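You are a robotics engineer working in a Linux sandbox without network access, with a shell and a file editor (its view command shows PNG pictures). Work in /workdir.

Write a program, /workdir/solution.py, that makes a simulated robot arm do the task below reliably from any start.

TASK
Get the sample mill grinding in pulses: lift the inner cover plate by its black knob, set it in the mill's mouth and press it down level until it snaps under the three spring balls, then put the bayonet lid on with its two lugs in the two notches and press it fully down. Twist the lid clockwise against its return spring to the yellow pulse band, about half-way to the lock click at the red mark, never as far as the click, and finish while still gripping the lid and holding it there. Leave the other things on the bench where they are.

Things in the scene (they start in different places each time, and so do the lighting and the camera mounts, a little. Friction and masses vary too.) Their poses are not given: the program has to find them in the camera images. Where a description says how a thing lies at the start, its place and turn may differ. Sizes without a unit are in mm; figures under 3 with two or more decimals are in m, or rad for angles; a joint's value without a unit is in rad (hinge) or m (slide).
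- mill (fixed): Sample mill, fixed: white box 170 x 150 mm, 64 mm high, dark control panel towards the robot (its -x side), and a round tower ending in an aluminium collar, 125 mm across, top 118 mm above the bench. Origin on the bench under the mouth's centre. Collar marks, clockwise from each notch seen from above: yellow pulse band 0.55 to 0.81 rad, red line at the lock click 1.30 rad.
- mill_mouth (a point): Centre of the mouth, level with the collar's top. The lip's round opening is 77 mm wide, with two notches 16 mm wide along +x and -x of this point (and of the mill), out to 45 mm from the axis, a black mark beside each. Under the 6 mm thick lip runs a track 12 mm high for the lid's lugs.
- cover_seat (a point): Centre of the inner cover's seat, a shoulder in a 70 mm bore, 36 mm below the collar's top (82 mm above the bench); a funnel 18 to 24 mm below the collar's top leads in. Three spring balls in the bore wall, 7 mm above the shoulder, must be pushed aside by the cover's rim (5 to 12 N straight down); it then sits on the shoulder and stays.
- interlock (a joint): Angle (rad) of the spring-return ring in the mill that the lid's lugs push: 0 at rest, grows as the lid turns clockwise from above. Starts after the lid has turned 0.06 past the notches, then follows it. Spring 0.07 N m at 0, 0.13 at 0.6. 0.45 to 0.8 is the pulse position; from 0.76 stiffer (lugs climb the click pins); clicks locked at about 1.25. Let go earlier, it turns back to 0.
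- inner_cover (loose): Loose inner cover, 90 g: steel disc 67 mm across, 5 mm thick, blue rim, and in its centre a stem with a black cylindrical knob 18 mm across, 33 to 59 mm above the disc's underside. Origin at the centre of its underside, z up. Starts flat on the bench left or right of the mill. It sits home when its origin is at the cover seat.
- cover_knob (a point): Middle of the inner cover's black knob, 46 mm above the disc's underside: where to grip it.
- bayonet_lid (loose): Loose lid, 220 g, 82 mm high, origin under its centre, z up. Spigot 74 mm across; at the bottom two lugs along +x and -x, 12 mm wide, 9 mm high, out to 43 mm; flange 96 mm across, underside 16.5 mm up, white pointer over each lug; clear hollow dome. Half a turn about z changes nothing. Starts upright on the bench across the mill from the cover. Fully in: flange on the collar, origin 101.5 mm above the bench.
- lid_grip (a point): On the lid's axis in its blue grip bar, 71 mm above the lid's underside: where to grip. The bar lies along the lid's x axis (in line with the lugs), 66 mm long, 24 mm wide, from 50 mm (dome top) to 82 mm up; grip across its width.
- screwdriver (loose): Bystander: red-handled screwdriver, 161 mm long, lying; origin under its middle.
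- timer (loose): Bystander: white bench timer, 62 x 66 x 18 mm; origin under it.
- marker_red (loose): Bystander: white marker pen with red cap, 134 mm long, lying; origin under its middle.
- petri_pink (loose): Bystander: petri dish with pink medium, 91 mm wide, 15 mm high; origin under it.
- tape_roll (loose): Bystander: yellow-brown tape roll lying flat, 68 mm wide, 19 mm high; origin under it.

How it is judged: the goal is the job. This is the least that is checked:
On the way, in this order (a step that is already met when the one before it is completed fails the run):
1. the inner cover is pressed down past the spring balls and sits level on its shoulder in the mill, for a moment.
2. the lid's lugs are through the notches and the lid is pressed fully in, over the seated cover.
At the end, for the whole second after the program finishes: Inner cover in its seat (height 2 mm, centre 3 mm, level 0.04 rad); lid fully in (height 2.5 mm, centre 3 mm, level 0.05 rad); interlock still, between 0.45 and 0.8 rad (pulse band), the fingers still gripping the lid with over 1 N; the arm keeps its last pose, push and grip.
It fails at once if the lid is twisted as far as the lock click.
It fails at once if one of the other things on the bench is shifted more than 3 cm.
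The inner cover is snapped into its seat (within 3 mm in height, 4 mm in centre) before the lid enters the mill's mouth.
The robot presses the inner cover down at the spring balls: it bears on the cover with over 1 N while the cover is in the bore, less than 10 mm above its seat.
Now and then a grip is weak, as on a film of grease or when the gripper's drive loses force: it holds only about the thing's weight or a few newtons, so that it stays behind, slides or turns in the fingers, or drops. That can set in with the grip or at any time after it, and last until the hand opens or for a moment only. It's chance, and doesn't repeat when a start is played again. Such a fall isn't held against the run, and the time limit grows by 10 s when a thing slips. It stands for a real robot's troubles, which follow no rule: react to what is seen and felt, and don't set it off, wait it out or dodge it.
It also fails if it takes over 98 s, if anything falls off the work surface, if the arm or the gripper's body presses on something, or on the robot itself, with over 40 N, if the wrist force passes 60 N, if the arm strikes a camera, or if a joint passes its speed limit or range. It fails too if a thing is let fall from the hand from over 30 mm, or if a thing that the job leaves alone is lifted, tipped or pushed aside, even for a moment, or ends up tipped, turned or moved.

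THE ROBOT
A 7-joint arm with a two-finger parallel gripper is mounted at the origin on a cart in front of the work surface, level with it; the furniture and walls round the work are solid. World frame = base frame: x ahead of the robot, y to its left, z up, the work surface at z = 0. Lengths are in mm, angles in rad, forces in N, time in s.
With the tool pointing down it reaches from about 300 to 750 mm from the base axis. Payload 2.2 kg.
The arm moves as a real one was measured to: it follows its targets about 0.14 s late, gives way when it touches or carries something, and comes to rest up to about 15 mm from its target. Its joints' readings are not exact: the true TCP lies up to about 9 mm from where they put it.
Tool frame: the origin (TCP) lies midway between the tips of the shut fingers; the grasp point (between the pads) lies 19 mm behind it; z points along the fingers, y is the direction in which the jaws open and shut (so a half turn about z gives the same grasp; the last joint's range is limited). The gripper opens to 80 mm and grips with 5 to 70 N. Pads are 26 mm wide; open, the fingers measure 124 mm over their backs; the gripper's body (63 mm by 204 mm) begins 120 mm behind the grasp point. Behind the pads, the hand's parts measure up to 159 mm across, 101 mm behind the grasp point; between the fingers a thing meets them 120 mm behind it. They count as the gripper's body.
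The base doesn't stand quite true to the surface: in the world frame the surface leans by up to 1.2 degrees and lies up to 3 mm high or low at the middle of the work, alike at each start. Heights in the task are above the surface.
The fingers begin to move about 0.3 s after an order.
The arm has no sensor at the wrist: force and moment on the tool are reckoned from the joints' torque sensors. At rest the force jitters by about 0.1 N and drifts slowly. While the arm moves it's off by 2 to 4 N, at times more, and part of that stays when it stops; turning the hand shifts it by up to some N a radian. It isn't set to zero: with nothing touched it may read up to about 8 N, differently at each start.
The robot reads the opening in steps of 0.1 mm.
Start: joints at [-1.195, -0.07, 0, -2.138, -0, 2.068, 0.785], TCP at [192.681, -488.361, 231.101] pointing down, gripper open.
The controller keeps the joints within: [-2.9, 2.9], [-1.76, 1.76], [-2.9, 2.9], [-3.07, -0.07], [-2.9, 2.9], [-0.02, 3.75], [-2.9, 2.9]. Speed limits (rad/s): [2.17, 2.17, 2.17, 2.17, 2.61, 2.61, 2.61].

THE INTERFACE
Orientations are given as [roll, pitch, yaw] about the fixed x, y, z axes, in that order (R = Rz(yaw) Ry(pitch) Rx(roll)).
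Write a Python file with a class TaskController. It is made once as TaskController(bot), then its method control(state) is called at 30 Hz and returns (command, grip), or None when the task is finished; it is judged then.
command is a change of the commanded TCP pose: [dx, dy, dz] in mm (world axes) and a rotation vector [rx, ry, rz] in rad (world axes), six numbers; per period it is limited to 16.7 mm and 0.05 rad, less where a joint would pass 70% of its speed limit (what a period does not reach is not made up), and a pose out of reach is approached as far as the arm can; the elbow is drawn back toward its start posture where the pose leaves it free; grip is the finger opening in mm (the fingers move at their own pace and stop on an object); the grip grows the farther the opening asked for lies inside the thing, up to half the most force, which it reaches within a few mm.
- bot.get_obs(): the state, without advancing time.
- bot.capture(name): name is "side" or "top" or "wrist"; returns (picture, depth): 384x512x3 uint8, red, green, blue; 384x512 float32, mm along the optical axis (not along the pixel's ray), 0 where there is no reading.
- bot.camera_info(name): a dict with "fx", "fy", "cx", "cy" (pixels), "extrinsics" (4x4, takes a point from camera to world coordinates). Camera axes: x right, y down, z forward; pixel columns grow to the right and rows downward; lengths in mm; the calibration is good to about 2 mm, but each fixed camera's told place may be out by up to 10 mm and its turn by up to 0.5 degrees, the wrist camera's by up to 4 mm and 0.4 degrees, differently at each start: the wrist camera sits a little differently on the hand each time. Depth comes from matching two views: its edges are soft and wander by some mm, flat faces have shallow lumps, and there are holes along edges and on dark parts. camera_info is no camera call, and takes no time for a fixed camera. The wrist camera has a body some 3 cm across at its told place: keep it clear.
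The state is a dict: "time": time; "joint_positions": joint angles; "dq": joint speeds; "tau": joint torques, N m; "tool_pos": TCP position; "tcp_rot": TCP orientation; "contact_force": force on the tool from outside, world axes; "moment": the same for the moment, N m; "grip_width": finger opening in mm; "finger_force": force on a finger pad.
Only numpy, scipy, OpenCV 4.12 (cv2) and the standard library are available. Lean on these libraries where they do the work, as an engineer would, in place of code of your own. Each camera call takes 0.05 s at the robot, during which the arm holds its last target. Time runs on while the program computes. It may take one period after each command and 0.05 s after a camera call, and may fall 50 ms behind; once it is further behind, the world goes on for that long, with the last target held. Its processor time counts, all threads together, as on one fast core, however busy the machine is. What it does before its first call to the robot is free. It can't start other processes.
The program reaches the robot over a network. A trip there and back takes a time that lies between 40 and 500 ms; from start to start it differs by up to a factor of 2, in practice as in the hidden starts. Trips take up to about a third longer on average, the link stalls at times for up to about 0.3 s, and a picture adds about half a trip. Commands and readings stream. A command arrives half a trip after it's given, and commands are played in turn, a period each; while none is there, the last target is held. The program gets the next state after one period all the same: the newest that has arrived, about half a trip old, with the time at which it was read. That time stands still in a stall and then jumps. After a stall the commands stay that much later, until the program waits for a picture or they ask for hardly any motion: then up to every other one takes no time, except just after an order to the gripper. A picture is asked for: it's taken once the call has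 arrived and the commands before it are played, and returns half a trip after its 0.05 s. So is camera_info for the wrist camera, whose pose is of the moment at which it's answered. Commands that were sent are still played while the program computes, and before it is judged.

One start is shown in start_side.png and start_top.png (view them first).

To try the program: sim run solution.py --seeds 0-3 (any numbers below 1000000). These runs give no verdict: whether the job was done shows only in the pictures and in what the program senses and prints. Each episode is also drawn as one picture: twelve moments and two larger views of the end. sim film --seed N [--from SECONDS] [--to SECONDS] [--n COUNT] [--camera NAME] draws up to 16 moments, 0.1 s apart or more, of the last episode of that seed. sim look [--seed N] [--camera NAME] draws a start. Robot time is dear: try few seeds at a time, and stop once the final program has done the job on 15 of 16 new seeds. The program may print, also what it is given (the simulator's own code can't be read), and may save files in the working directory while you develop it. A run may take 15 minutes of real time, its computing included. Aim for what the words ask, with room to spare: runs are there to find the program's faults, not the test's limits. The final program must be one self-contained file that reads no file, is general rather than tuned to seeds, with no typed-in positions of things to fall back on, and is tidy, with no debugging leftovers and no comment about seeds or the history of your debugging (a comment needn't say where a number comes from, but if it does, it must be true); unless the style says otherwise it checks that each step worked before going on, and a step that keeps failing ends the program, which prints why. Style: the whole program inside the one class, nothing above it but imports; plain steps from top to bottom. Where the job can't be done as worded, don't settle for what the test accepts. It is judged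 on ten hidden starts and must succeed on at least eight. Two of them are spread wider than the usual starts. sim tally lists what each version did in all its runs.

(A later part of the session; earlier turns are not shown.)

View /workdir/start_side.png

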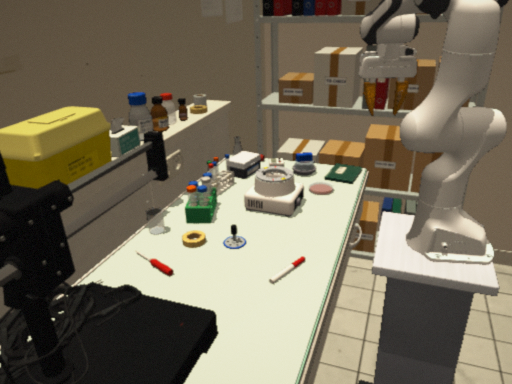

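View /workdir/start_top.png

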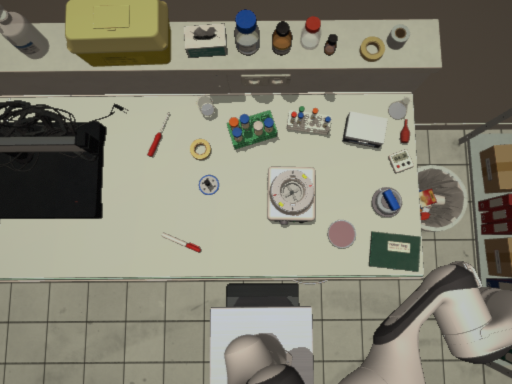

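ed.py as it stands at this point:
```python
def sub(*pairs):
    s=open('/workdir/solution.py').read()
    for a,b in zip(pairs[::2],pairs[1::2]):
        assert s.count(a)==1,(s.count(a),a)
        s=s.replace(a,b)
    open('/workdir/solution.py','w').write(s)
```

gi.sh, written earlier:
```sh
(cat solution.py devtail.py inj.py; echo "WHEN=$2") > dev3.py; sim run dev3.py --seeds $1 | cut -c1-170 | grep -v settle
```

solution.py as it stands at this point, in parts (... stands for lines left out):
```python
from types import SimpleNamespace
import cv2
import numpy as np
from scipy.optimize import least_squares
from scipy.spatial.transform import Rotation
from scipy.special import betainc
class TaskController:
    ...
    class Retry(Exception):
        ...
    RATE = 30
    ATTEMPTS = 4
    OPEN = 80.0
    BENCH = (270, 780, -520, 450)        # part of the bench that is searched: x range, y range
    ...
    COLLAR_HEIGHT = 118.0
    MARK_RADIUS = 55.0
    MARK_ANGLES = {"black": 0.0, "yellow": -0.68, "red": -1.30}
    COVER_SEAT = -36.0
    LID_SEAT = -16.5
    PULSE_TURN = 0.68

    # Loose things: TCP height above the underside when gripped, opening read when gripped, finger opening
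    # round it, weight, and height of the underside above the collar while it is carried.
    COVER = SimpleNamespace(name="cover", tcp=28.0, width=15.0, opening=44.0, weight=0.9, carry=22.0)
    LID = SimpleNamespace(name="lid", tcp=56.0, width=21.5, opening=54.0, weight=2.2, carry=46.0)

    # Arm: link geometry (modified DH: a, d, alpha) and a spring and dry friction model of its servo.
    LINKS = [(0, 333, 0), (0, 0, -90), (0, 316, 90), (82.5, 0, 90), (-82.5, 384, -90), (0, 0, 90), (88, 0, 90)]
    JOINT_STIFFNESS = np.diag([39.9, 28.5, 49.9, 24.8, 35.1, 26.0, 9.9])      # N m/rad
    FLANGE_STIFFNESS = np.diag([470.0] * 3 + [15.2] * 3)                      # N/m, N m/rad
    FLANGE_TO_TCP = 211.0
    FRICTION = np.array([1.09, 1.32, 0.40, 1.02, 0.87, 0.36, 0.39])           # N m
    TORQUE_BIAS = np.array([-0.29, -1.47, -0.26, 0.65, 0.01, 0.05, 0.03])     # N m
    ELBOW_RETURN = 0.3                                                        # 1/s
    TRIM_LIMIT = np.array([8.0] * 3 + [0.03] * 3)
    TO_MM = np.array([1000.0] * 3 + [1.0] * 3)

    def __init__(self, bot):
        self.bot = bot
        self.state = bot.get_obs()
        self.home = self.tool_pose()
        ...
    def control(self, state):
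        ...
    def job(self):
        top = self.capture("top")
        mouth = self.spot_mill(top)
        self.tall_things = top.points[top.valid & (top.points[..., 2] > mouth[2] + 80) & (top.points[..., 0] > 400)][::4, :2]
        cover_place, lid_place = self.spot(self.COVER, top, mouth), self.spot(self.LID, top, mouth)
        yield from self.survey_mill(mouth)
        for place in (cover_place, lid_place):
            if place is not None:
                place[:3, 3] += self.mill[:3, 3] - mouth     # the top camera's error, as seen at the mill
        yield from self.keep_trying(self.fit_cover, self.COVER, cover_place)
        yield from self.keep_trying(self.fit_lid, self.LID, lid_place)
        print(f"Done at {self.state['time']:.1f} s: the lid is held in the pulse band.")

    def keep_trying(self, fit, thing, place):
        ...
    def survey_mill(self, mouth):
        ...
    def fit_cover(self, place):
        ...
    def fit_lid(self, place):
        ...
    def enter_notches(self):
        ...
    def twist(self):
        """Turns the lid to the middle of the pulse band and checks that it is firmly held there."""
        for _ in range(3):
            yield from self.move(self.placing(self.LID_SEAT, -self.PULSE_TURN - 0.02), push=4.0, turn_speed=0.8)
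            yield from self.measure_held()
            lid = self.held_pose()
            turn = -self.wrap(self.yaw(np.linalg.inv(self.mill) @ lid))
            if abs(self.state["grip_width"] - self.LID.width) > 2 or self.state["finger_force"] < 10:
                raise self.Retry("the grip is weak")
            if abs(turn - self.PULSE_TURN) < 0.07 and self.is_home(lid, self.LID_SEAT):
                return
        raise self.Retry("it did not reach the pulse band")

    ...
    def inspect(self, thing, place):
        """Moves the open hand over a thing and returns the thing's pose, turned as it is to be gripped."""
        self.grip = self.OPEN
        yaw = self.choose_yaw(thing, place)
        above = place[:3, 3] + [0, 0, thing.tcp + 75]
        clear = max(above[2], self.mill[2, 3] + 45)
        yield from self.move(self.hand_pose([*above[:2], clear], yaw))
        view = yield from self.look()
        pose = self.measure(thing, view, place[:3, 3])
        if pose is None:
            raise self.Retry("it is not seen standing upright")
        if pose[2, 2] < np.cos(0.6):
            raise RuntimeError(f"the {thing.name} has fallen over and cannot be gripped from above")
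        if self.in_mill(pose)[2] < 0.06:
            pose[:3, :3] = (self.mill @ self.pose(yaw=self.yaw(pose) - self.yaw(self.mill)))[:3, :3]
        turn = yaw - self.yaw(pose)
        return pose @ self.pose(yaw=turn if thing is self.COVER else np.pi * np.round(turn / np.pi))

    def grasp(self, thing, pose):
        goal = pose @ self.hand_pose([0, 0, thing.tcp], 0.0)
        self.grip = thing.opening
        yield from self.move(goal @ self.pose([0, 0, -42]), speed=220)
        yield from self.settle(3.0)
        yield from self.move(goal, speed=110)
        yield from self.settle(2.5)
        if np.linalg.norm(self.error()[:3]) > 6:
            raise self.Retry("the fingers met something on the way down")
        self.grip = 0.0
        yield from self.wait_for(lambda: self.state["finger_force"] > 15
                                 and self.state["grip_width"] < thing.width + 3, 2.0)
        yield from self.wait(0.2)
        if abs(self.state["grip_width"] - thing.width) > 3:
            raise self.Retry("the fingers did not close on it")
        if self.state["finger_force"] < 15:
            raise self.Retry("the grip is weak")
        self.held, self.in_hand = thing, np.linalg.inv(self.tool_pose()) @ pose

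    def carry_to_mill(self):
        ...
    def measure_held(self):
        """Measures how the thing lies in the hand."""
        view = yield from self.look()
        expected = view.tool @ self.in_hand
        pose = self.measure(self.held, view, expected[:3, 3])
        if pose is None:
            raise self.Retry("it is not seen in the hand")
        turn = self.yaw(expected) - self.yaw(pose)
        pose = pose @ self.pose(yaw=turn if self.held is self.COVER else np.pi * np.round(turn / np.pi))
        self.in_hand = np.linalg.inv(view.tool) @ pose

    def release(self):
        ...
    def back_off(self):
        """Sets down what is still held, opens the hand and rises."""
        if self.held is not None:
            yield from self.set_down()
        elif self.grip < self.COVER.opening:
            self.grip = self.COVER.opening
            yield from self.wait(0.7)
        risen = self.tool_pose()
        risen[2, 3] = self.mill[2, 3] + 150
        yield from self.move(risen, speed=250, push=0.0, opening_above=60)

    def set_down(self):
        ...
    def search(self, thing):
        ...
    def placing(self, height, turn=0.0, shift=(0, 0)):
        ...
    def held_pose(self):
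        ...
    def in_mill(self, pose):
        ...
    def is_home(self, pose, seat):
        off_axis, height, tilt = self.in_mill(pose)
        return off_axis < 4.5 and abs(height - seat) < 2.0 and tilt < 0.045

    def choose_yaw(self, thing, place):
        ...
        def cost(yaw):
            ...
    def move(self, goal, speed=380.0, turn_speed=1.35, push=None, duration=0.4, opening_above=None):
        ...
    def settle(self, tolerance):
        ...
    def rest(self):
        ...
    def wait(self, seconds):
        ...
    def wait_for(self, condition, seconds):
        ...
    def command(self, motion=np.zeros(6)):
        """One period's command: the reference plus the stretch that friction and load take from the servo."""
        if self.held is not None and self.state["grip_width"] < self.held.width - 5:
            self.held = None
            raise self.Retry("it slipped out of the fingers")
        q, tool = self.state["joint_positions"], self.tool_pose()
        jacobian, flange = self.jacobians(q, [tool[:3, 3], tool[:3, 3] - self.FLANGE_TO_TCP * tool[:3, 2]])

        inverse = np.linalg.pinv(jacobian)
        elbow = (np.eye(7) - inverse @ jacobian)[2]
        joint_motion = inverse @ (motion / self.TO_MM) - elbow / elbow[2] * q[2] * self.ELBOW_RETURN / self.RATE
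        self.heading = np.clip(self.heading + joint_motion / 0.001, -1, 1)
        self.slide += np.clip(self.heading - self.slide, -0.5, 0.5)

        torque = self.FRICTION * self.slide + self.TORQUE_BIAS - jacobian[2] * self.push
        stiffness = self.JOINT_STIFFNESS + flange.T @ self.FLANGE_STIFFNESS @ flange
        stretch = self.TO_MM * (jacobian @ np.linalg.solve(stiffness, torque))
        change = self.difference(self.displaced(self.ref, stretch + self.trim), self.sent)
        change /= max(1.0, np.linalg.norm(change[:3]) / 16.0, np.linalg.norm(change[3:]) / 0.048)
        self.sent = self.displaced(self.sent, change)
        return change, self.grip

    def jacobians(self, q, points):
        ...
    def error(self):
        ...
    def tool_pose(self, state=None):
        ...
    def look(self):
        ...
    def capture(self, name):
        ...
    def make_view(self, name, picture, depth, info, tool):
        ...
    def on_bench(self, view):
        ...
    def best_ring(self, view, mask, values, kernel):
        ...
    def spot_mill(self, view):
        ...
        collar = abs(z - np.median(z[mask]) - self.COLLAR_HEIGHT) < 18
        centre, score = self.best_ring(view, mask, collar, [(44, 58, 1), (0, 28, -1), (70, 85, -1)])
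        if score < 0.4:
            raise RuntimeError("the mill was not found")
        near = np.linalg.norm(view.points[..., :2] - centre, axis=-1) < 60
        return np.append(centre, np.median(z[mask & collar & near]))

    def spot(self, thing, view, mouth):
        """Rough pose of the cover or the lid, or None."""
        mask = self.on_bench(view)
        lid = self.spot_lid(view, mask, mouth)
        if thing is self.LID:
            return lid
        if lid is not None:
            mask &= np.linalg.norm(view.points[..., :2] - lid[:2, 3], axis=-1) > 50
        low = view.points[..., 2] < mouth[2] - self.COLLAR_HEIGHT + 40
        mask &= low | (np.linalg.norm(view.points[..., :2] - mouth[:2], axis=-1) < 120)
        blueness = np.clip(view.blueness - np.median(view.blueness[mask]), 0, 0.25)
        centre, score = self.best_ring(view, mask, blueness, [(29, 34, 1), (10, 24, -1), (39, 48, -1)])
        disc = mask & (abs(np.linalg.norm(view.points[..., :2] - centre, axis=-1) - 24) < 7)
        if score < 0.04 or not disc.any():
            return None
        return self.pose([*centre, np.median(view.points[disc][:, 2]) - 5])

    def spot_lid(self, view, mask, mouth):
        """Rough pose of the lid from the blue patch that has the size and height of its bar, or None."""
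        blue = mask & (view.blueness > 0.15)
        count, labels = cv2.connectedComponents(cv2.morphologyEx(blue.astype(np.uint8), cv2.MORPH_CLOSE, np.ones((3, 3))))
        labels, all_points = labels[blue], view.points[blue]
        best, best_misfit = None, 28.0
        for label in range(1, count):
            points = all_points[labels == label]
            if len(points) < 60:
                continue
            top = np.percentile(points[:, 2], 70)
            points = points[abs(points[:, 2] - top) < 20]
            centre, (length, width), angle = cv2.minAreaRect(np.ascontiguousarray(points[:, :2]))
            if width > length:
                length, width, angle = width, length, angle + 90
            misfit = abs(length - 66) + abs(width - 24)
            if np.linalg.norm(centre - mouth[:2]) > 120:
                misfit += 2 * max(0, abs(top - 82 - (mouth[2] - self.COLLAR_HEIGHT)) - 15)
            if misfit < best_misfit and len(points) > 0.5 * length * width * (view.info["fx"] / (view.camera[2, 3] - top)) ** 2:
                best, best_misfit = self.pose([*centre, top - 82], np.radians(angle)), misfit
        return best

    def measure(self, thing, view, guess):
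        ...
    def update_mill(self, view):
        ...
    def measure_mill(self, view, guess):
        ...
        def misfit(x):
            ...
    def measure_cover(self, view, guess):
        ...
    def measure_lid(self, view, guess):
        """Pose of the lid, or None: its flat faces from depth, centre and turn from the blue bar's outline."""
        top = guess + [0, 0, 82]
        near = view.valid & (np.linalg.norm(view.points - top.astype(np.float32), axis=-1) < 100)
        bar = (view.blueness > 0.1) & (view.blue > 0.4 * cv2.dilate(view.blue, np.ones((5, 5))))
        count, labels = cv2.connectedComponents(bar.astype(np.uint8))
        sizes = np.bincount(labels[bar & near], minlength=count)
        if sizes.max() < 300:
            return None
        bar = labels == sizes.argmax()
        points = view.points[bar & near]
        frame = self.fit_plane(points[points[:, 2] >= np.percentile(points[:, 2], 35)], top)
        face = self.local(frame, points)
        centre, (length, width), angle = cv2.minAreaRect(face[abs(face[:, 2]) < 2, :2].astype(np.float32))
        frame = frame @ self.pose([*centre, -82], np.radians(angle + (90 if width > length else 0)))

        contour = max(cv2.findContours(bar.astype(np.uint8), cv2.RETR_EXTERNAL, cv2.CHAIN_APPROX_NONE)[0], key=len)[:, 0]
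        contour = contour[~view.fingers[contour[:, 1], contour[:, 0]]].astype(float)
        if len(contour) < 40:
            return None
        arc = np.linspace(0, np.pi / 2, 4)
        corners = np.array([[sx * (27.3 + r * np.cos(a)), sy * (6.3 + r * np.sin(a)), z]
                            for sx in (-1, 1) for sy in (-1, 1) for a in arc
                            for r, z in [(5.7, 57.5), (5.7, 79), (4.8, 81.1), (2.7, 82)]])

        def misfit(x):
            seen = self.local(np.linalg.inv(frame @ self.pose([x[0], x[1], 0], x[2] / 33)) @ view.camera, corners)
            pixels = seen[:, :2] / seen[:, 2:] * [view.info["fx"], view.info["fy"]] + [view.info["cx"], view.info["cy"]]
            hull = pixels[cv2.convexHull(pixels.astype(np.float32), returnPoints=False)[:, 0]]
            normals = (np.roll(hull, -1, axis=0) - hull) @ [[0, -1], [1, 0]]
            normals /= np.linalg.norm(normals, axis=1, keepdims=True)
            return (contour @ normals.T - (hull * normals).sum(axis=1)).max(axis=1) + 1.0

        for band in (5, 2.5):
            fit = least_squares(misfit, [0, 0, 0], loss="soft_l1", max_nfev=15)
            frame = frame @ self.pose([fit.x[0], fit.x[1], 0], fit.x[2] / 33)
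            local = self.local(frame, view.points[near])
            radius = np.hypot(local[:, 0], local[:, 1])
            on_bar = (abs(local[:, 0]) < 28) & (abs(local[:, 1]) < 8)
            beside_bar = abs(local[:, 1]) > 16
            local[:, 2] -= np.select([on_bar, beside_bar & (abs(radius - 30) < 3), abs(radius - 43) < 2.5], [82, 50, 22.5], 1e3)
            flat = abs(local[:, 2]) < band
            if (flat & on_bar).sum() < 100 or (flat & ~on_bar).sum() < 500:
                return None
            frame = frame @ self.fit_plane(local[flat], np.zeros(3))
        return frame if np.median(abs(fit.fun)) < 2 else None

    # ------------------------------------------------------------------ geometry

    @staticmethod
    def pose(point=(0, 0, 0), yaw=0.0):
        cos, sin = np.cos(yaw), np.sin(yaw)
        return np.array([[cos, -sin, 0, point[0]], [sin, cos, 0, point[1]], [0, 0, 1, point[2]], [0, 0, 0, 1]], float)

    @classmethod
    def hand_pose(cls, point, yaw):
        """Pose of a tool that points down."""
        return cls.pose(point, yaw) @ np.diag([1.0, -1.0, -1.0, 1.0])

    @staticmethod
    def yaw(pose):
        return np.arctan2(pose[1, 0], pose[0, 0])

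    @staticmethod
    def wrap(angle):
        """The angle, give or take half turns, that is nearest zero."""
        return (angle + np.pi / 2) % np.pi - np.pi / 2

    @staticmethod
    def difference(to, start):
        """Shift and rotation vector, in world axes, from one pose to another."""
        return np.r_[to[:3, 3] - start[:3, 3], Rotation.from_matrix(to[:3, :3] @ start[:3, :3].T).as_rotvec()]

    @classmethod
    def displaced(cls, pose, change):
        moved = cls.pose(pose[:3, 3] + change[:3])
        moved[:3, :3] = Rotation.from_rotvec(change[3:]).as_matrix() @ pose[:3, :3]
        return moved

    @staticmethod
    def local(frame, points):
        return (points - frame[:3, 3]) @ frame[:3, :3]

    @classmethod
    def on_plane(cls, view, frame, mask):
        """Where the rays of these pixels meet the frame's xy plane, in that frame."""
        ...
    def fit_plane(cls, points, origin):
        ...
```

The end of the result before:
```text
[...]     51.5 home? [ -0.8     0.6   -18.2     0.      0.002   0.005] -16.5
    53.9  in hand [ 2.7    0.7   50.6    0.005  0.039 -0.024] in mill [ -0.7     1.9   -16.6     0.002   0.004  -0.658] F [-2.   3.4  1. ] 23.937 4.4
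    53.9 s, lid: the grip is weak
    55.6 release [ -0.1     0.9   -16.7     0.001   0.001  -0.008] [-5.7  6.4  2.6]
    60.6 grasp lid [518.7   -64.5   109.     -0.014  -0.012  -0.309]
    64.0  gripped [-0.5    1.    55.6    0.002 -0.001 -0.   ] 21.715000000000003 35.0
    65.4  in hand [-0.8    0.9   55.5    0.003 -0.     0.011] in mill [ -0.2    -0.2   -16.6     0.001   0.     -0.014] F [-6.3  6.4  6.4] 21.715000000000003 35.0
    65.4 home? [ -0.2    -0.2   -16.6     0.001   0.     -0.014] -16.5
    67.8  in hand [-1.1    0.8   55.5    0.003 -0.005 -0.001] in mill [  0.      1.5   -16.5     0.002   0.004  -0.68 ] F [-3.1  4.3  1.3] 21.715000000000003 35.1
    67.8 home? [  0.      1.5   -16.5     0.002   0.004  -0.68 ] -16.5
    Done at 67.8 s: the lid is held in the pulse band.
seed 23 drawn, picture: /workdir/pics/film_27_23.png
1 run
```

```bash
cd /workdir; python3 - <<'E'
from ed import sub
s=open('solution.py').read()
a=s.index('        if pose[2, 2] < np.cos(0.6)');b=s.index('    def grasp(')
sub(s[a:b],'''        tilt = self.in_mill(pose)[2]
        if tilt > 0.75:
            raise RuntimeError(f"the {thing.name} has fallen over and cannot be gripped from above")
        if tilt < 0.06:                      # flat on the bench, whose lean is best known from the mill
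            pose[:3, :3] = (self.mill @ self.pose(yaw=self.yaw(pose) - self.yaw(self.mill)))[:3, :3]
        elif tilt > 0.15 and thing is self.COVER:        # both fingers at the same height
            pose = pose @ self.pose(yaw=np.arctan2(pose[2, 1], pose[2, 0]))
            return self.turned(pose, np.arctan2(pose[1, 3], pose[0, 3]) + 0.4, half_turns=True)
        return self.turned(pose, yaw, half_turns=thing is self.LID)

''',
'''        turn = self.yaw(expected) - self.yaw(pose)
        pose = pose @ self.pose(yaw=turn if self.held is self.COVER else np.pi * np.round(turn / np.pi))
''','''        pose = self.turned(pose, self.yaw(expected), half_turns=self.held is self.LID)
''',
'''    @staticmethod
    def wrap(''','''    @classmethod
    def turned(cls, pose, yaw, half_turns):
        """The pose turned about its own z axis to this yaw, or as near to it as half turns get."""
        turn = yaw - cls.yaw(pose)
        return pose @ cls.pose(yaw=np.pi * np.round(turn / np.pi) if half_turns else turn)

    @staticmethod
    def wrap(''',
'opening=44.0','opening=40.0',
'''        elif self.grip < self.COVER.opening:
            self.grip = self.COVER.opening
''','''        elif self.grip == 0:
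            self.grip = self.COVER.opening
''')
E
sh gi.sh 22 "{'cover':lambda o,h:o<150 and h>15,'lid':lambda o,h:True}";sh gi.sh 24 "{'cover':lambda o,h:h>-40,'lid':lambda o,h:o<14 and h>15}"
```

```text
seed 22: ran (66.22 s, 0.28 s of it while the program computed)
  peaks (forces smoothed over 0.04 s; joint_speed as a share of its limit): {'wrist_N': 15.92, 'joint_speed': 0.65}
  printed:
    key 3184_91
    4.0 mill [496.2   -97.5   120.8    -0.017  -0.016   0.107]
    6.9 grasp cover [475.6   143.2     1.     -0.017  -0.016   0.107]
    11.0  gripped [ 0.9 -0.9 27.1 -0.  -0.  -0. ] 14.847000000000001 35.0
    13.4 INJECT cover 145 25
    14.6 s, cover: it slipped out of the fingers
    19.6 grasp cover [496.7   -89.8    89.9     0.324  -0.309   1.594]
    24.7  gripped [ 1.2    0.2   27.4   -0.001  0.004  0.001] 14.847000000000001 35.0
    28.6  in hand [ 1.3    0.6   29.1    0.016 -0.015  0.001] in mill [-0.6   -0.4   20.9    0.017  0.019  0.   ] F [ 2.3 -3.1 -4.1] 14.847000000000001 35.0
    32.6 release [ -1.1     1.6   -36.5     0.001   0.002  -0.   ] [ 0.3 -3.7 11.8]
    35.3 mill [496.3   -97.3   120.8    -0.016  -0.016   0.108]
    35.3 home? [  0.2    -0.1   -36.     -0.001   0.005  -0.108] -36.0
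    37.9 grasp lid [ 470.3   -311.9      4.2     -0.011   -0.02    -0.488]
    41.8  gripped [ 1.     0.6   54.9    0.002  0.001  0.001] 21.916999999999998 35.0
    41.8 INJECT lid 215 -119
    42.9 s, lid: it slipped out of the fingers
    47.9 grasp lid [ 465.5   -311.5      4.1     -0.01    -0.021   -0.519]
    51.8  gripped [ 1.     0.3   55.1    0.002  0.     0.001] 21.916999999999998 35.0
    56.0  in hand [ 0.2    1.4   55.1   -0.004 -0.001  0.006] in mill [-1.3   -1.6   45.2   -0.007  0.002 -0.006] F [ 2.2 -0.9 -4.3] 21.916999999999998 35.0
    57.5  in hand [ 0.2    1.5   55.1   -0.004 -0.001  0.008] in mill [-0.8   -0.2    5.4   -0.     0.002 -0.002] F [ 2.2 -2.1 -4.1] 21.916999999999998 35.0
    62.4  in hand [ 0.2    1.4   54.9   -0.004 -0.001  0.008] in mill [ -0.8     0.1   -16.6    -0.001   0.001  -0.001] F [-0.  -2.7  4.3] 21.916999999999998 35.0
    62.4 home? [ -0.8     0.1   -16.6    -0.001   0.001  -0.001] -16.5
    64.7  in hand [-0.1    1.8   55.    -0.008 -0.005 -0.001] in mill [  0.9     0.2   -16.6    -0.003   0.001  -0.682] F [ 1.1 -2.4  1.7] 22.119 35.0
    64.7 home? [  0.9     0.2   -16.6    -0.003   0.001  -0.682] -16.5
    Done at 64.7 s: the lid is held in the pulse band.
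seed 22 drawn, picture: /workdir/pics/film_28_22.png
1 run
seed 24: ran (59.72 s, 0.24 s of it while the program computed)
  peaks (forces smoothed over 0.04 s; joint_speed as a share of its limit): {'wrist_N': 15.94, 'joint_speed': 0.35}
  printed:
    key 3155_28
    4.0 mill [498.2   -77.5   121.2    -0.012  -0.015   0.002]
    7.1 grasp cover [ 567.8   -400.2      6.7     -0.012   -0.015    0.002]
    11.0  gripped [ 1.1    0.6   25.9    0.006  0.005  0.002] 14.847000000000001 35.0
    11.9 INJECT cover 331 -35
    13.0 s, cover: it slipped out of the fingers
    18.1 grasp cover [ 581.    -388.7      6.7     -0.012   -0.015    0.002]
    22.3  gripped [ 1.5   -0.1   25.8    0.002  0.002 -0.   ] 14.847000000000001 35.0
    26.8  in hand [ 1.7   -2.2   25.9   -0.003 -0.003 -0.   ] in mill [ 0.1    1.5   21.6   -0.007  0.006 -0.   ] F [ 2.2 -4.1  0.8] 14.847000000000001 35.0
    30.7 release [ -1.5     0.8   -36.8    -0.      0.003  -0.   ] [-0.2 -1.3 15.9]
    33.5 mill [498.3   -77.7   121.1    -0.011  -0.015   0.004]
    33.5 home? [  0.1     0.1   -35.9    -0.003  -0.     -0.004] -36.0
    36.9 grasp lid [418.    294.7     0.3    -0.019  -0.006   1.263]
    40.8  gripped [ 1.3   -1.2   54.9    0.     0.001 -0.001] 22.018 35.0
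    45.2 INJECT lid 14 46
    46.5 s, lid: it is not seen in the hand
    50.8 grasp lid [498.7   -78.7   104.6    -0.011  -0.015  -0.016]
    54.5  gripped [ 0.     0.    55.2   -0.001  0.     0.   ] 22.018 35.0
    55.8  in hand [-0.2   -2.5   55.3    0.001  0.001  0.012] in mill [ -0.3     2.    -16.7     0.002  -0.     -0.013] F [ 0.3 -4.3  6.7] 21.916999999999998 35.0
    55.8 home? [ -0.3     2.    -16.7     0.002  -0.     -0.013] -16.5
    58.2  in hand [-0.1   -2.2   55.2   -0.001  0.004  0.003] in mill [  0.4    -2.2   -16.7    -0.002  -0.003  -0.684] F [-0.3 -4.1  4.4] 22.018 35.0
    58.2 home? [  0.4    -2.2   -16.7    -0.002  -0.003  -0.684] -16.5
    Done at 58.2 s: the lid is held in the pulse band.
seed 24 drawn, picture: /workdir/pics/film_29_24.png
1 run
```

```bash
cd /workdir; python3 - <<'E'
from ed import sub
sub('''        change /= max(1.0, np.linalg.norm(change[:3]) / 16.0, np.linalg.norm(change[3:]) / 0.048)
''','''        # Stay inside what one period can do: what the robot cuts off would be lost.
        joint_speeds = abs(inverse @ (change / self.TO_MM)) * self.RATE
        change /= max(1.0, np.linalg.norm(change[:3]) / 16.0, np.linalg.norm(change[3:]) / 0.048,
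                      (joint_speeds / self.JOINT_SPEEDS).max())
''',
'''    TRIM_LIMIT =''','''    JOINT_SPEEDS = 0.6 * np.array([2.17] * 4 + [2.61] * 3)                    # rad/s
    TRIM_LIMIT =''',
'off_axis < 4.5 and','off_axis < 7 and',
'''        self.tall_things = top.points[top.valid & (top.points[..., 2] > mouth[2] + 80) & (top.points[..., 0] > 400)][::4, :2]
''','''        self.tall_things = self.spot_tall_things(top, mouth)
''',
'''    def spot(self''','''    def spot_tall_things(self, view, mouth):
        """xy of points, ahead of the parked arm, that are high enough to meet the hand's body."""
        x, _, z = cv2.split(view.points)
        return view.points[view.valid & (z > mouth[2] + 80) & (x > self.home[0, 3] + 200)][::4, :2]

    def spot(self''',
'''        count, labels = cv2.connectedComponents(cv2.morphologyEx(blue.astype(np.uint8), cv2.MORPH_CLOSE, np.ones((3, 3))))
''','''        closed = cv2.morphologyEx(blue.astype(np.uint8), cv2.MORPH_CLOSE, np.ones((3, 3)))
        count, labels = cv2.connectedComponents(closed)
''',
'''            if misfit < best_misfit and len(points) > 0.5 * length * width * (view.info["fx"] / (view.camera[2, 3] - top)) ** 2:
''','''            area = len(points) * ((view.camera[2, 3] - top) / view.info["fx"]) ** 2
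            if misfit < best_misfit and area > 0.5 * length * width:
''',
'''        contour = max(cv2.findContours(bar.astype(np.uint8), cv2.RETR_EXTERNAL, cv2.CHAIN_APPROX_NONE)[0], key=len)[:, 0]
''','''        contours, _ = cv2.findContours(bar.astype(np.uint8), cv2.RETR_EXTERNAL, cv2.CHAIN_APPROX_NONE)
        contour = max(contours, key=len)[:, 0]
''',
'''        arc = np.linspace(0, np.pi / 2, 4)
''','''
        # The bar is a box with rounded edges: the hull of its corners' images should be the contour.
        arc = np.linspace(0, np.pi / 2, 4)
''',
'''            pixels = seen[:, :2] / seen[:, 2:] * [view.info["fx"], view.info["fy"]] + [view.info["cx"], view.info["cy"]]
''','''            info = view.info
            pixels = seen[:, :2] / seen[:, 2:] * [info["fx"], info["fy"]] + [info["cx"], info["cy"]]
''',
'''            beside_bar = abs(local[:, 1]) > 16
            local[:, 2] -= np.select([on_bar, beside_bar & (abs(radius - 30) < 3), abs(radius - 43) < 2.5], [82, 50, 22.5], 1e3)
''','''            on_dome = (abs(local[:, 1]) > 16) & (abs(radius - 30) < 3)
            on_flange = abs(radius - 43) < 2.5
            local[:, 2] -= np.select([on_bar, on_dome, on_flange], [82, 50, 22.5], np.inf)
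''',
'''        return np.array([[cos, -sin, 0, point[0]], [sin, cos, 0, point[1]], [0, 0, 1, point[2]], [0, 0, 0, 1]], float)
''','''        x, y, z = point
        return np.array([[cos, -sin, 0, x], [sin, cos, 0, y], [0, 0, 1, z], [0, 0, 0, 1]], float)
''',
'''        for _ in range(3):
            yield from self.move(self.placing(self.LID_SEAT, -self.PULSE_TURN - 0.02), push=4.0, turn_speed=0.8)
''','''        for _ in range(3):
            goal = self.placing(self.LID_SEAT, -self.PULSE_TURN - 0.02)      # the spring holds the hand back a little
            yield from self.move(goal, push=4.0, turn_speed=0.8)
''')
E
sed -n 1,345p solution.py; awk 'length>120' solution.py; wc -l solution.py
```

```text
from types import SimpleNamespace

import cv2
import numpy as np
from scipy.optimize import least_squares
from scipy.spatial.transform import Rotation
from scipy.special import betainc


class TaskController:
    """Seats the inner cover in the sample mill, fits the lid and holds it in the pulse band.

    The top camera finds the things roughly. The wrist camera measures both the mill and the thing
    in the hand, so that its mounting error cancels. The job is a generator that yields one command
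    per period. Poses are 4x4 matrices; units are mm, rad, N and s.
    """

    class Retry(Exception):
        """A step did not work and may be tried again."""

    RATE = 30
    ATTEMPTS = 4
    OPEN = 80.0
    BENCH = (270, 780, -520, 450)        # part of the bench that is searched: x range, y range

    # Mill; heights are counted from the collar's top.
    COLLAR_HEIGHT = 118.0
    MARK_RADIUS = 55.0
    MARK_ANGLES = {"black": 0.0, "yellow": -0.68, "red": -1.30}
    COVER_SEAT = -36.0
    LID_SEAT = -16.5
    PULSE_TURN = 0.68

    # Loose things: TCP height above the underside when gripped, opening read when gripped, finger opening
    # round it, weight, and height of the underside above the collar while it is carried.
    COVER = SimpleNamespace(name="cover", tcp=28.0, width=15.0, opening=40.0, weight=0.9, carry=22.0)
    LID = SimpleNamespace(name="lid", tcp=56.0, width=21.5, opening=54.0, weight=2.2, carry=46.0)

    # Arm: link geometry (modified DH: a, d, alpha) and a spring and dry friction model of its servo.
    LINKS = [(0, 333, 0), (0, 0, -90), (0, 316, 90), (82.5, 0, 90), (-82.5, 384, -90), (0, 0, 90), (88, 0, 90)]
    JOINT_STIFFNESS = np.diag([39.9, 28.5, 49.9, 24.8, 35.1, 26.0, 9.9])      # N m/rad
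    FLANGE_STIFFNESS = np.diag([470.0] * 3 + [15.2] * 3)                      # N/m, N m/rad
    FLANGE_TO_TCP = 211.0
    FRICTION = np.array([1.09, 1.32, 0.40, 1.02, 0.87, 0.36, 0.39])           # N m
    TORQUE_BIAS = np.array([-0.29, -1.47, -0.26, 0.65, 0.01, 0.05, 0.03])     # N m
    ELBOW_RETURN = 0.3                                                        # 1/s
    JOINT_SPEEDS = 0.6 * np.array([2.17] * 4 + [2.61] * 3)                    # rad/s
    TRIM_LIMIT = np.array([8.0] * 3 + [0.03] * 3)
    TO_MM = np.array([1000.0] * 3 + [1.0] * 3)

    def __init__(self, bot):
        self.bot = bot
        self.state = bot.get_obs()
        self.home = self.tool_pose()
        self.mount = np.linalg.inv(self.home) @ bot.camera_info("wrist")["extrinsics"]
        self.ref = self.home.copy()      # where the tool should be
        self.sent = self.home.copy()     # the commanded pose
        self.slide = np.zeros(7)         # direction in which each joint last moved, -1 to 1
        self.heading = np.zeros(7)       # value to which self.slide is on its way
        self.trim = np.zeros(6)          # measured error of the servo model
        self.push = 0.0                  # downward force asked of the tool
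        self.grip = self.OPEN
        self.held = None                 # thing in the hand
        self.in_hand = None              # its pose in the tool frame
        self.mill = None                 # pose of the mouth, x along the notches
        self.tall_things = None          # xy of points on what the hand's body could strike
        self.cover_pressed = False
        self.steps = self.job()

    def control(self, state):
        self.state = state
        try:
            return next(self.steps, None)
        except (RuntimeError, self.Retry) as why:
            print(f"Giving up at {state['time']:.1f} s: {why}")
            return None

    # ------------------------------------------------------------------ the job

    def job(self):
        top = self.capture("top")
        mouth = self.spot_mill(top)
        self.tall_things = self.spot_tall_things(top, mouth)
        cover_place, lid_place = self.spot(self.COVER, top, mouth), self.spot(self.LID, top, mouth)
        yield from self.survey_mill(mouth)
        for place in (cover_place, lid_place):
            if place is not None:
                place[:3, 3] += self.mill[:3, 3] - mouth     # the top camera's error, as seen at the mill
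        yield from self.keep_trying(self.fit_cover, self.COVER, cover_place)
        yield from self.keep_trying(self.fit_lid, self.LID, lid_place)
        print(f"Done at {self.state['time']:.1f} s: the lid is held in the pulse band.")

    def keep_trying(self, fit, thing, place):
        """Runs fit(place); after a failure lets go, finds the thing again and starts over."""
        for _ in range(self.ATTEMPTS):
            try:
                if place is None:
                    place = yield from self.search(thing)
                yield from fit(place)
                return
            except self.Retry as why:
                print(f"{self.state['time']:.1f} s, {thing.name}: {why}")
                place = None
                yield from self.back_off()
        raise RuntimeError(f"the {thing.name} could not be fitted in {self.ATTEMPTS} attempts")

    def survey_mill(self, mouth):
        """Measures the mill from above its mouth."""
        for back in (20, 45, 0):
            yield from self.move(self.hand_pose(mouth + [-back, 0, 85], 0.0))
            view = yield from self.look()
            self.mill = self.measure_mill(view, mouth)
            if self.mill is not None:
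                return
        raise RuntimeError("the marks on the mill's collar were not found")

    def fit_cover(self, place):
        cover = yield from self.inspect(self.COVER, place)
        if self.cover_pressed and self.is_home(cover, self.COVER_SEAT):
            return
        yield from self.grasp(self.COVER, cover)
        off_axis, height, tilt = self.in_mill(cover)
        if not (off_axis < 4 and height < -24 and tilt < 0.15):
            yield from self.carry_to_mill()
            yield from self.move(self.placing(5), speed=120)
            yield from self.settle(1.2)

        # Through the funnel onto the balls, then past them.
        yield from self.move(self.placing(self.COVER_SEAT + 8), speed=70)
        yield from self.rest()
        if self.in_mill(self.held_pose())[1] > self.COVER_SEAT + 16:
            raise self.Retry("it did not go down the funnel")
        yield from self.move(self.placing(self.COVER_SEAT), speed=40, push=17.0, duration=1.0)
        yield from self.rest()
        self.cover_pressed = True

        # Let go and check, from the pose in which the lid will be brought in.
        yield from self.release()
        yield from self.move(self.mill @ self.hand_pose([0, 0, 70], 0.0), speed=200, opening_above=45)
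        view = yield from self.look()
        self.update_mill(view)
        cover = self.measure_cover(view, self.mill[:3, 3] + [0, 0, self.COVER_SEAT])
        if cover is None or not self.is_home(cover, self.COVER_SEAT):
            raise self.Retry("it is not in its seat")

    def fit_lid(self, place):
        lid = yield from self.inspect(self.LID, place)
        yield from self.grasp(self.LID, lid)
        off_axis, height, tilt = self.in_mill(lid)
        if not (off_axis < 3 and height < -8 and tilt < 0.1):
            yield from self.carry_to_mill()
            yield from self.enter_notches()
        yield from self.move(self.placing(self.LID_SEAT), speed=40, push=0.0)
        yield from self.move(self.ref, push=7.0)
        yield from self.measure_held()
        if not self.is_home(self.held_pose(), self.LID_SEAT):
            raise self.Retry("it is not fully in")
        yield from self.twist()

    def enter_notches(self):
        """Lowers the lid lightly into the mouth; where it stays on the lip, tries a little aside."""
        for dx, dy in [(0, 0), (0, 0), (2, 0), (-2, 0), (0, 2), (0, -2)]:
            yield from self.move(self.placing(7, shift=(dx, dy)), speed=100)
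            yield from self.measure_held()
            yield from self.move(self.placing(4, shift=(dx, dy)), speed=40, duration=0.3)
            yield from self.settle(0.5)
            yield from self.move(self.placing(-9, shift=(dx, dy)), speed=25)
            yield from self.rest()
            if self.in_mill(self.held_pose())[1] < -5:
                return
        raise self.Retry("its lugs did not pass the notches")

    def twist(self):
        """Turns the lid to the middle of the pulse band and checks that it is firmly held there."""
        for _ in range(3):
            goal = self.placing(self.LID_SEAT, -self.PULSE_TURN - 0.02)      # the spring holds the hand back a little
            yield from self.move(goal, push=4.0, turn_speed=0.8)
            yield from self.measure_held()
            lid = self.held_pose()
            turn = -self.wrap(self.yaw(np.linalg.inv(self.mill) @ lid))
            if abs(self.state["grip_width"] - self.LID.width) > 2 or self.state["finger_force"] < 10:
                raise self.Retry("the grip is weak")
            if abs(turn - self.PULSE_TURN) < 0.07 and self.is_home(lid, self.LID_SEAT):
                return
        raise self.Retry("it did not reach the pulse band")

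    # ------------------------------------------------------------------ handling

    def inspect(self, thing, place):
        """Moves the open hand over a thing and returns the thing's pose, turned as it is to be gripped."""
        self.grip = self.OPEN
        yaw = self.choose_yaw(thing, place)
        above = place[:3, 3] + [0, 0, thing.tcp + 75]
        clear = max(above[2], self.mill[2, 3] + 45)
        yield from self.move(self.hand_pose([*above[:2], clear], yaw))
        view = yield from self.look()
        pose = self.measure(thing, view, place[:3, 3])
        if pose is None:
            raise self.Retry("it is not seen standing upright")
        tilt = self.in_mill(pose)[2]
        if tilt > 0.75:
            raise RuntimeError(f"the {thing.name} has fallen over and cannot be gripped from above")
        if tilt < 0.06:                      # flat on the bench, whose lean is best known from the mill
            pose[:3, :3] = (self.mill @ self.pose(yaw=self.yaw(pose) - self.yaw(self.mill)))[:3, :3]
        elif tilt > 0.15 and thing is self.COVER:        # both fingers at the same height
            pose = pose @ self.pose(yaw=np.arctan2(pose[2, 1], pose[2, 0]))
            return self.turned(pose, np.arctan2(pose[1, 3], pose[0, 3]) + 0.4, half_turns=True)
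        return self.turned(pose, yaw, half_turns=thing is self.LID)

    def grasp(self, thing, pose):
        goal = pose @ self.hand_pose([0, 0, thing.tcp], 0.0)
        self.grip = thing.opening
        yield from self.move(goal @ self.pose([0, 0, -42]), speed=220)
        yield from self.settle(3.0)
        yield from self.move(goal, speed=110)
        yield from self.settle(2.5)
        if np.linalg.norm(self.error()[:3]) > 6:
            raise self.Retry("the fingers met something on the way down")
        self.grip = 0.0
        yield from self.wait_for(lambda: self.state["finger_force"] > 15
                                 and self.state["grip_width"] < thing.width + 3, 2.0)
        yield from self.wait(0.2)
        if abs(self.state["grip_width"] - thing.width) > 3:
            raise self.Retry("the fingers did not close on it")
        if self.state["finger_force"] < 15:
            raise self.Retry("the grip is weak")
        self.held, self.in_hand = thing, np.linalg.inv(self.tool_pose()) @ pose

    def carry_to_mill(self):
        lifted = self.ref.copy()
        lifted[2, 3] = max(self.mill[2, 3] + self.held.carry + self.held.tcp, self.ref[2, 3] + 15)
        yield from self.move(lifted, speed=220, push=-self.held.weight)
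        yield from self.move(self.placing(self.held.carry), speed=280)
        yield from self.measure_held()

    def measure_held(self):
        """Measures how the thing lies in the hand."""
        view = yield from self.look()
        expected = view.tool @ self.in_hand
        pose = self.measure(self.held, view, expected[:3, 3])
        if pose is None:
            raise self.Retry("it is not seen in the hand")
        pose = self.turned(pose, self.yaw(expected), half_turns=self.held is self.LID)
        self.in_hand = np.linalg.inv(view.tool) @ pose

    def release(self):
        thing, self.held = self.held, None
        yield from self.move(self.ref, push=0.0, duration=0.4)
        self.grip = thing.opening
        yield from self.wait_for(lambda: self.state["grip_width"] > thing.opening - 8, 2.0)

    def back_off(self):
        """Sets down what is still held, opens the hand and rises."""
        if self.held is not None:
            yield from self.set_down()
        elif self.grip == 0:
            self.grip = self.COVER.opening
            yield from self.wait(0.7)
        risen = self.tool_pose()
        risen[2, 3] = self.mill[2, 3] + 150
        yield from self.move(risen, speed=250, push=0.0, opening_above=60)

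    def set_down(self):
        """Lowers the held thing straight down until it is supported, then lets go."""
        try:
            if self.held is self.LID and self.in_mill(self.held_pose())[1] < -8:
                yield from self.move(self.placing(self.LID_SEAT), push=4.0, turn_speed=0.8)
            else:
                for _ in range(12):
                    lower = self.ref.copy()
                    lower[2, 3] -= 12
                    if self.error()[2] < -6:
                        break
                    yield from self.move(lower, speed=60, duration=0.3)
                    yield from self.rest()
                self.ref = self.tool_pose()
            yield from self.release()
        except self.Retry:
            self.held, self.grip = None, self.LID.opening
            yield from self.wait(0.7)

    def search(self, thing):
        """Looks for a thing below the hand, then with the top camera while the arm is out of its way."""
        self.grip = self.OPEN
        above = [*self.ref[:2, 3], self.mill[2, 3] + 150]
        yield from self.move(self.hand_pose(above, self.yaw(self.ref)))
        view = yield from self.look()
        place = self.spot(thing, view, self.mill[:3, 3])
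        if place is None:
            yield from self.move(self.hand_pose([*self.home[:2, 3], above[2]], self.yaw(self.home)))
            yield from self.rest()
            place = self.spot(thing, self.capture("top"), self.mill[:3, 3])
        if place is None:
            raise self.Retry("it is nowhere to be seen")
        return place

    def placing(self, height, turn=0.0, shift=(0, 0)):
        """Tool pose that puts the held thing on the mill's axis with its underside at this height."""
        return self.mill @ self.pose([*shift, height], turn) @ np.linalg.inv(self.in_hand)

    def held_pose(self):
        return self.tool_pose() @ self.in_hand

    def in_mill(self, pose):
        """Distance from the mill's axis, height above the collar and tilt of a pose."""
        local = np.linalg.inv(self.mill) @ pose
        return np.hypot(*local[:2, 3]), local[2, 3], np.arccos(min(local[2, 2], 1.0))

    def is_home(self, pose, seat):
        off_axis, height, tilt = self.in_mill(pose)
        return off_axis < 7 and abs(height - seat) < 2.0 and tilt < 0.045

    def choose_yaw(self, thing, place):
        """Hand yaw for gripping a thing: little turning, and room between the hand and tall things."""
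        point = place[:2, 3]
        away = point - self.mill[:2, 3]
        if np.linalg.norm(away) < 10 and thing is self.COVER:
            return self.yaw(self.mill)
        if thing is self.LID:
            yaws = self.yaw(place) + np.pi * np.arange(-2, 3)
        elif np.linalg.norm(away) < 150:     # jaws parallel to the mill's side
            yaws = np.arctan2(away[1], away[0]) + np.pi * np.arange(-2, 3)
        else:
            yaws = self.yaw(self.mill) + 0.25 * np.arange(-8, 9)
        yaws = yaws[abs(yaws - np.arctan2(point[1], point[0]) - 0.785) < 2.7]    # range of the last joint

        def cost(yaw):
            outermost = np.array([[0, 85, 0], [0, -85, 0], self.mount[:3, 3]])   # the body's ends, the camera
            outermost = point + (outermost @ self.hand_pose([0, 0, 0], yaw)[:3, :3].T)[:, :2]
            room = np.linalg.norm(self.tall_things[:, None] - outermost, axis=2).min(initial=60.0)
            return abs(yaw - self.yaw(self.mill)) + 0.1 * (60 - room)

        return min(yaws, key=cost)

    # ------------------------------------------------------------------ motion

    def move(self, goal, speed=380.0, turn_speed=1.35, push=None, duration=0.4, opening_above=None):
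        """Straight move that eases in and out and takes at least the given duration.

        The downward push is ramped to its new value on the way, and the hand opens fully once it
        has risen by opening_above.
        """
        start, start_push = self.ref, self.push
        step = self.difference(goal, start)
        distance, angle = np.linalg.norm(step[:3]), np.linalg.norm(step[3:])
746 solution.py
```

```bash
cd /workdir; python3 - <<'E'
from ed import sub
sub('above[2]], self.yaw(self.home)))','above[2]], 0.0))',
'# Let go and check, from the pose in which the lid will be brought in.','# Let go and check; measure the mill again from near where the lid will be brought in.',
'''    # Loose things: TCP height above the underside when gripped, opening read when gripped, finger opening
    # round it, weight, and height of the underside above the collar while it is carried.
''','''    # Loose things. tcp: height of the gripping TCP above the underside; width: finger opening read in a firm
    # grip; opening: before and after the grip; carry: height of the underside above the collar on the way.
''')
E
sim run solution.py --seeds 100-107 > f1.txt; cat f1.txt
```

```text
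seed 100: ran (43.43 s, 0.22 s of it while the program computed)
  peaks (forces smoothed over 0.04 s; joint_speed as a share of its limit): {'wrist_N': 17.03, 'joint_speed': 0.29}
  printed:
    Done at 41.9 s: the lid is held in the pulse band.
seed 101: ran (45.1 s, 0.19 s of it while the program computed)
  peaks (forces smoothed over 0.04 s; joint_speed as a share of its limit): {'wrist_N': 15.86, 'joint_speed': 0.29}
  printed:
    Done at 43.7 s: the lid is held in the pulse band.
seed 102: ran (42.76 s, 0.24 s of it while the program computed)
  peaks (forces smoothed over 0.04 s; joint_speed as a share of its limit): {'wrist_N': 17.22, 'joint_speed': 0.28}
  printed:
    Done at 41.4 s: the lid is held in the pulse band.
seed 103: ran (42.89 s, 0.22 s of it while the program computed)
  peaks (forces smoothed over 0.04 s; joint_speed as a share of its limit): {'wrist_N': 15.75, 'joint_speed': 0.29}
  printed:
    Done at 41.5 s: the lid is held in the pulse band.
seed 104: ran (44.51 s, 0.12 s of it while the program computed)
  peaks (forces smoothed over 0.04 s; joint_speed as a share of its limit): {'wrist_N': 17.11, 'joint_speed': 0.29}
  printed:
    Done at 43.1 s: the lid is held in the pulse band.
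seed 105: ran (46.69 s, 0.26 s of it while the program computed)
  peaks (forces smoothed over 0.04 s; joint_speed as a share of its limit): {'wrist_N': 17.38, 'joint_speed': 0.38}
  printed:
    Done at 45.2 s: the lid is held in the pulse band.
seed 106: ran (43.43 s, 0.25 s of it while the program computed)
  peaks (forces smoothed over 0.04 s; joint_speed as a share of its limit): {'wrist_N': 18.01, 'joint_speed': 0.34}
  printed:
    Done at 42.0 s: the lid is held in the pulse band.
seed 107: ran (44.27 s, 0.2 s of it while the program computed)
  peaks (forces smoothed over 0.04 s; joint_speed as a share of its limit): {'wrist_N': 15.9, 'joint_speed': 0.3}
  printed:
    Done at 42.9 s: the lid is held in the pulse band.
seed 100 drawn, picture: /workdir/pics/film_37_100.png
seed 101 drawn, picture: /workdir/pics/film_37_101.png
seed 102 drawn, picture: /workdir/pics/film_37_102.png
seed 103 drawn, picture: /workdir/pics/film_37_103.png
seed 104 drawn, picture: /workdir/pics/film_37_104.png
seed 105 drawn, picture: /workdir/pics/film_37_105.png
seed 106 drawn, picture: /workdir/pics/film_37_106.png
seed 107 drawn, picture: /workdir/pics/film_37_107.png
8 run
```

```bash
cd /workdir; sim run solution.py --seeds 108-115 > f2.txt; grep -v drawn f2.txt; python3 -c "
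import cv2,numpy as np,re
fs=re.findall(r'/workdir\S+png',open('f1.txt').read()+open('f2.txt').read())
im=[cv2.putText(cv2.imread(f)[775:1025,200:500].copy(),f[-7:-4],(5,20),0,.7,(0,0,255),2) for f in fs]
cv2.imwrite('m.png',np.vstack([np.hstack(im[k:k+4]) for k in range(0,16,4)]))
im=[cv2.imread(f)[780:1010,700:1130] for f in fs]
cv2.imwrite('m2.png',np.vstack([np.hstack(im[k:k+4]) for k in range(0,16,4)]))"; sim tally
```

View /workdir/m.png

```text
seed 108: ran (42.23 s, 0.2 s of it while the program computed)
  peaks (forces smoothed over 0.04 s; joint_speed as a share of its limit): {'wrist_N': 15.8, 'joint_speed': 0.29}
  printed:
    Done at 40.8 s: the lid is held in the pulse band.
seed 109: ran (46.94 s, 0.31 s of it while the program computed)
  peaks (forces smoothed over 0.04 s; joint_speed as a share of its limit): {'wrist_N': 16.8, 'joint_speed': 0.29}
  printed:
    Done at 45.5 s: the lid is held in the pulse band.
seed 110: ran (46.05 s, 0.17 s of it while the program computed)
  peaks (forces smoothed over 0.04 s; joint_speed as a share of its limit): {'wrist_N': 15.98, 'joint_speed': 0.54}
  printed:
    Done at 44.7 s: the lid is held in the pulse band.
seed 111: ran (45.42 s, 0.29 s of it while the program computed)
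  peaks (forces smoothed over 0.04 s; joint_speed as a share of its limit): {'wrist_N': 17.33, 'joint_speed': 0.57}
  printed:
    Done at 44.0 s: the lid is held in the pulse band.
seed 112: ran (44.49 s, 0.22 s of it while the program computed)
  peaks (forces smoothed over 0.04 s; joint_speed as a share of its limit): {'wrist_N': 17.91, 'joint_speed': 0.3}
  printed:
    Done at 43.1 s: the lid is held in the pulse band.
seed 113: ran (44.95 s, 0.2 s of it while the program computed)
  peaks (forces smoothed over 0.04 s; joint_speed as a share of its limit): {'wrist_N': 15.43, 'joint_speed': 0.28}
  printed:
    Done at 43.5 s: the lid is held in the pulse band.
seed 114: ran (46.76 s, 0.22 s of it while the program computed)
  peaks (forces smoothed over 0.04 s; joint_speed as a share of its limit): {'wrist_N': 16.39, 'joint_speed': 0.28}
  printed:
    Done at 45.3 s: the lid is held in the pulse band.
seed 115: ran (44.77 s, 0.2 s of it while the program computed)
  peaks (forces smoothed over 0.04 s; joint_speed as a share of its limit): {'wrist_N': 17.39, 'joint_speed': 0.31}
  printed:
    Done at 43.3 s: the lid is held in the pulse band.
8 run
versions 1-4: 5 runs
version 5, dev.py: 1 runs, on seeds 0; peak wrist force 17 N, highest fall 0 mm, largest shift of a thing to be left alone 0 mm
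version 6, dev2.py: 1 runs, on seeds 1; peak wrist force 1 N, highest fall 0 mm, largest shift of a thing to be left alone 0 mm
version 7, dev2.py: 1 runs, on seeds 1; peak wrist force 17 N, highest fall 0 mm, largest shift of a thing to be left alone 0 mm
version 8, dev.py: 5 runs, on seeds 2-6; peak wrist force 18 N, highest fall 0 mm, largest shift of a thing to be left alone 0 mm
version 9, dev.py: 10 runs, on seeds 11-20; peak wrist force 18 N, highest fall 0 mm, largest shift of a thing to be left alone 0 mm
version 10, dev3.py: 1 runs, on seeds 18; peak wrist force 19 N, highest fall 9 mm, largest shift of a thing to be left alone 0 mm
version 11, dev3.py: 1 runs, on seeds 21; peak wrist force 21 N, highest fall 135 mm, largest shift of a thing to be left alone 0 mm
version 12, dev3.py: 1 runs, on seeds 22; peak wrist force 13 N, highest fall 15 mm, largest shift of a thing to be left alone 0 mm
version 13, dev4.py: 1 runs, on seeds 23; peak wrist force 7 N, highest fall 0 mm, largest shift of a thing to be left alone 0 mm
version 14, dev3.py: 1 runs, on seeds 22; peak wrist force 16 N, highest fall 15 mm, largest shift of a thing to be left alone 0 mm
version 15, dev3.py: 1 runs, on seeds 24; peak wrist force 16 N, highest fall 88 mm, largest shift of a thing to be left alone 0 mm
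version 16, solution.py as it stands: 16 runs, on seeds 100-115; peak wrist force 18 N, highest fall 0 mm, largest shift of a thing to be left alone 0 mm
```

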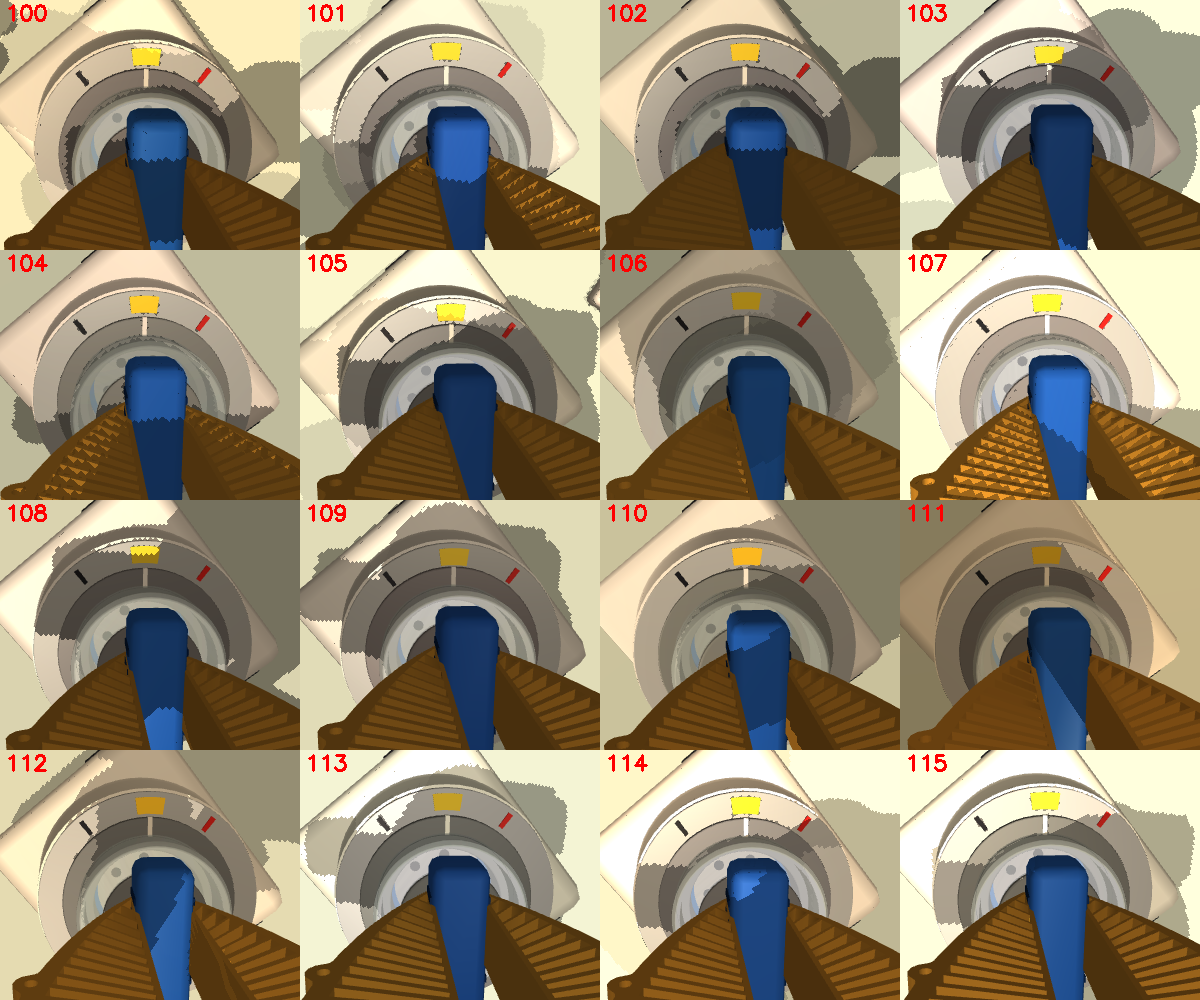

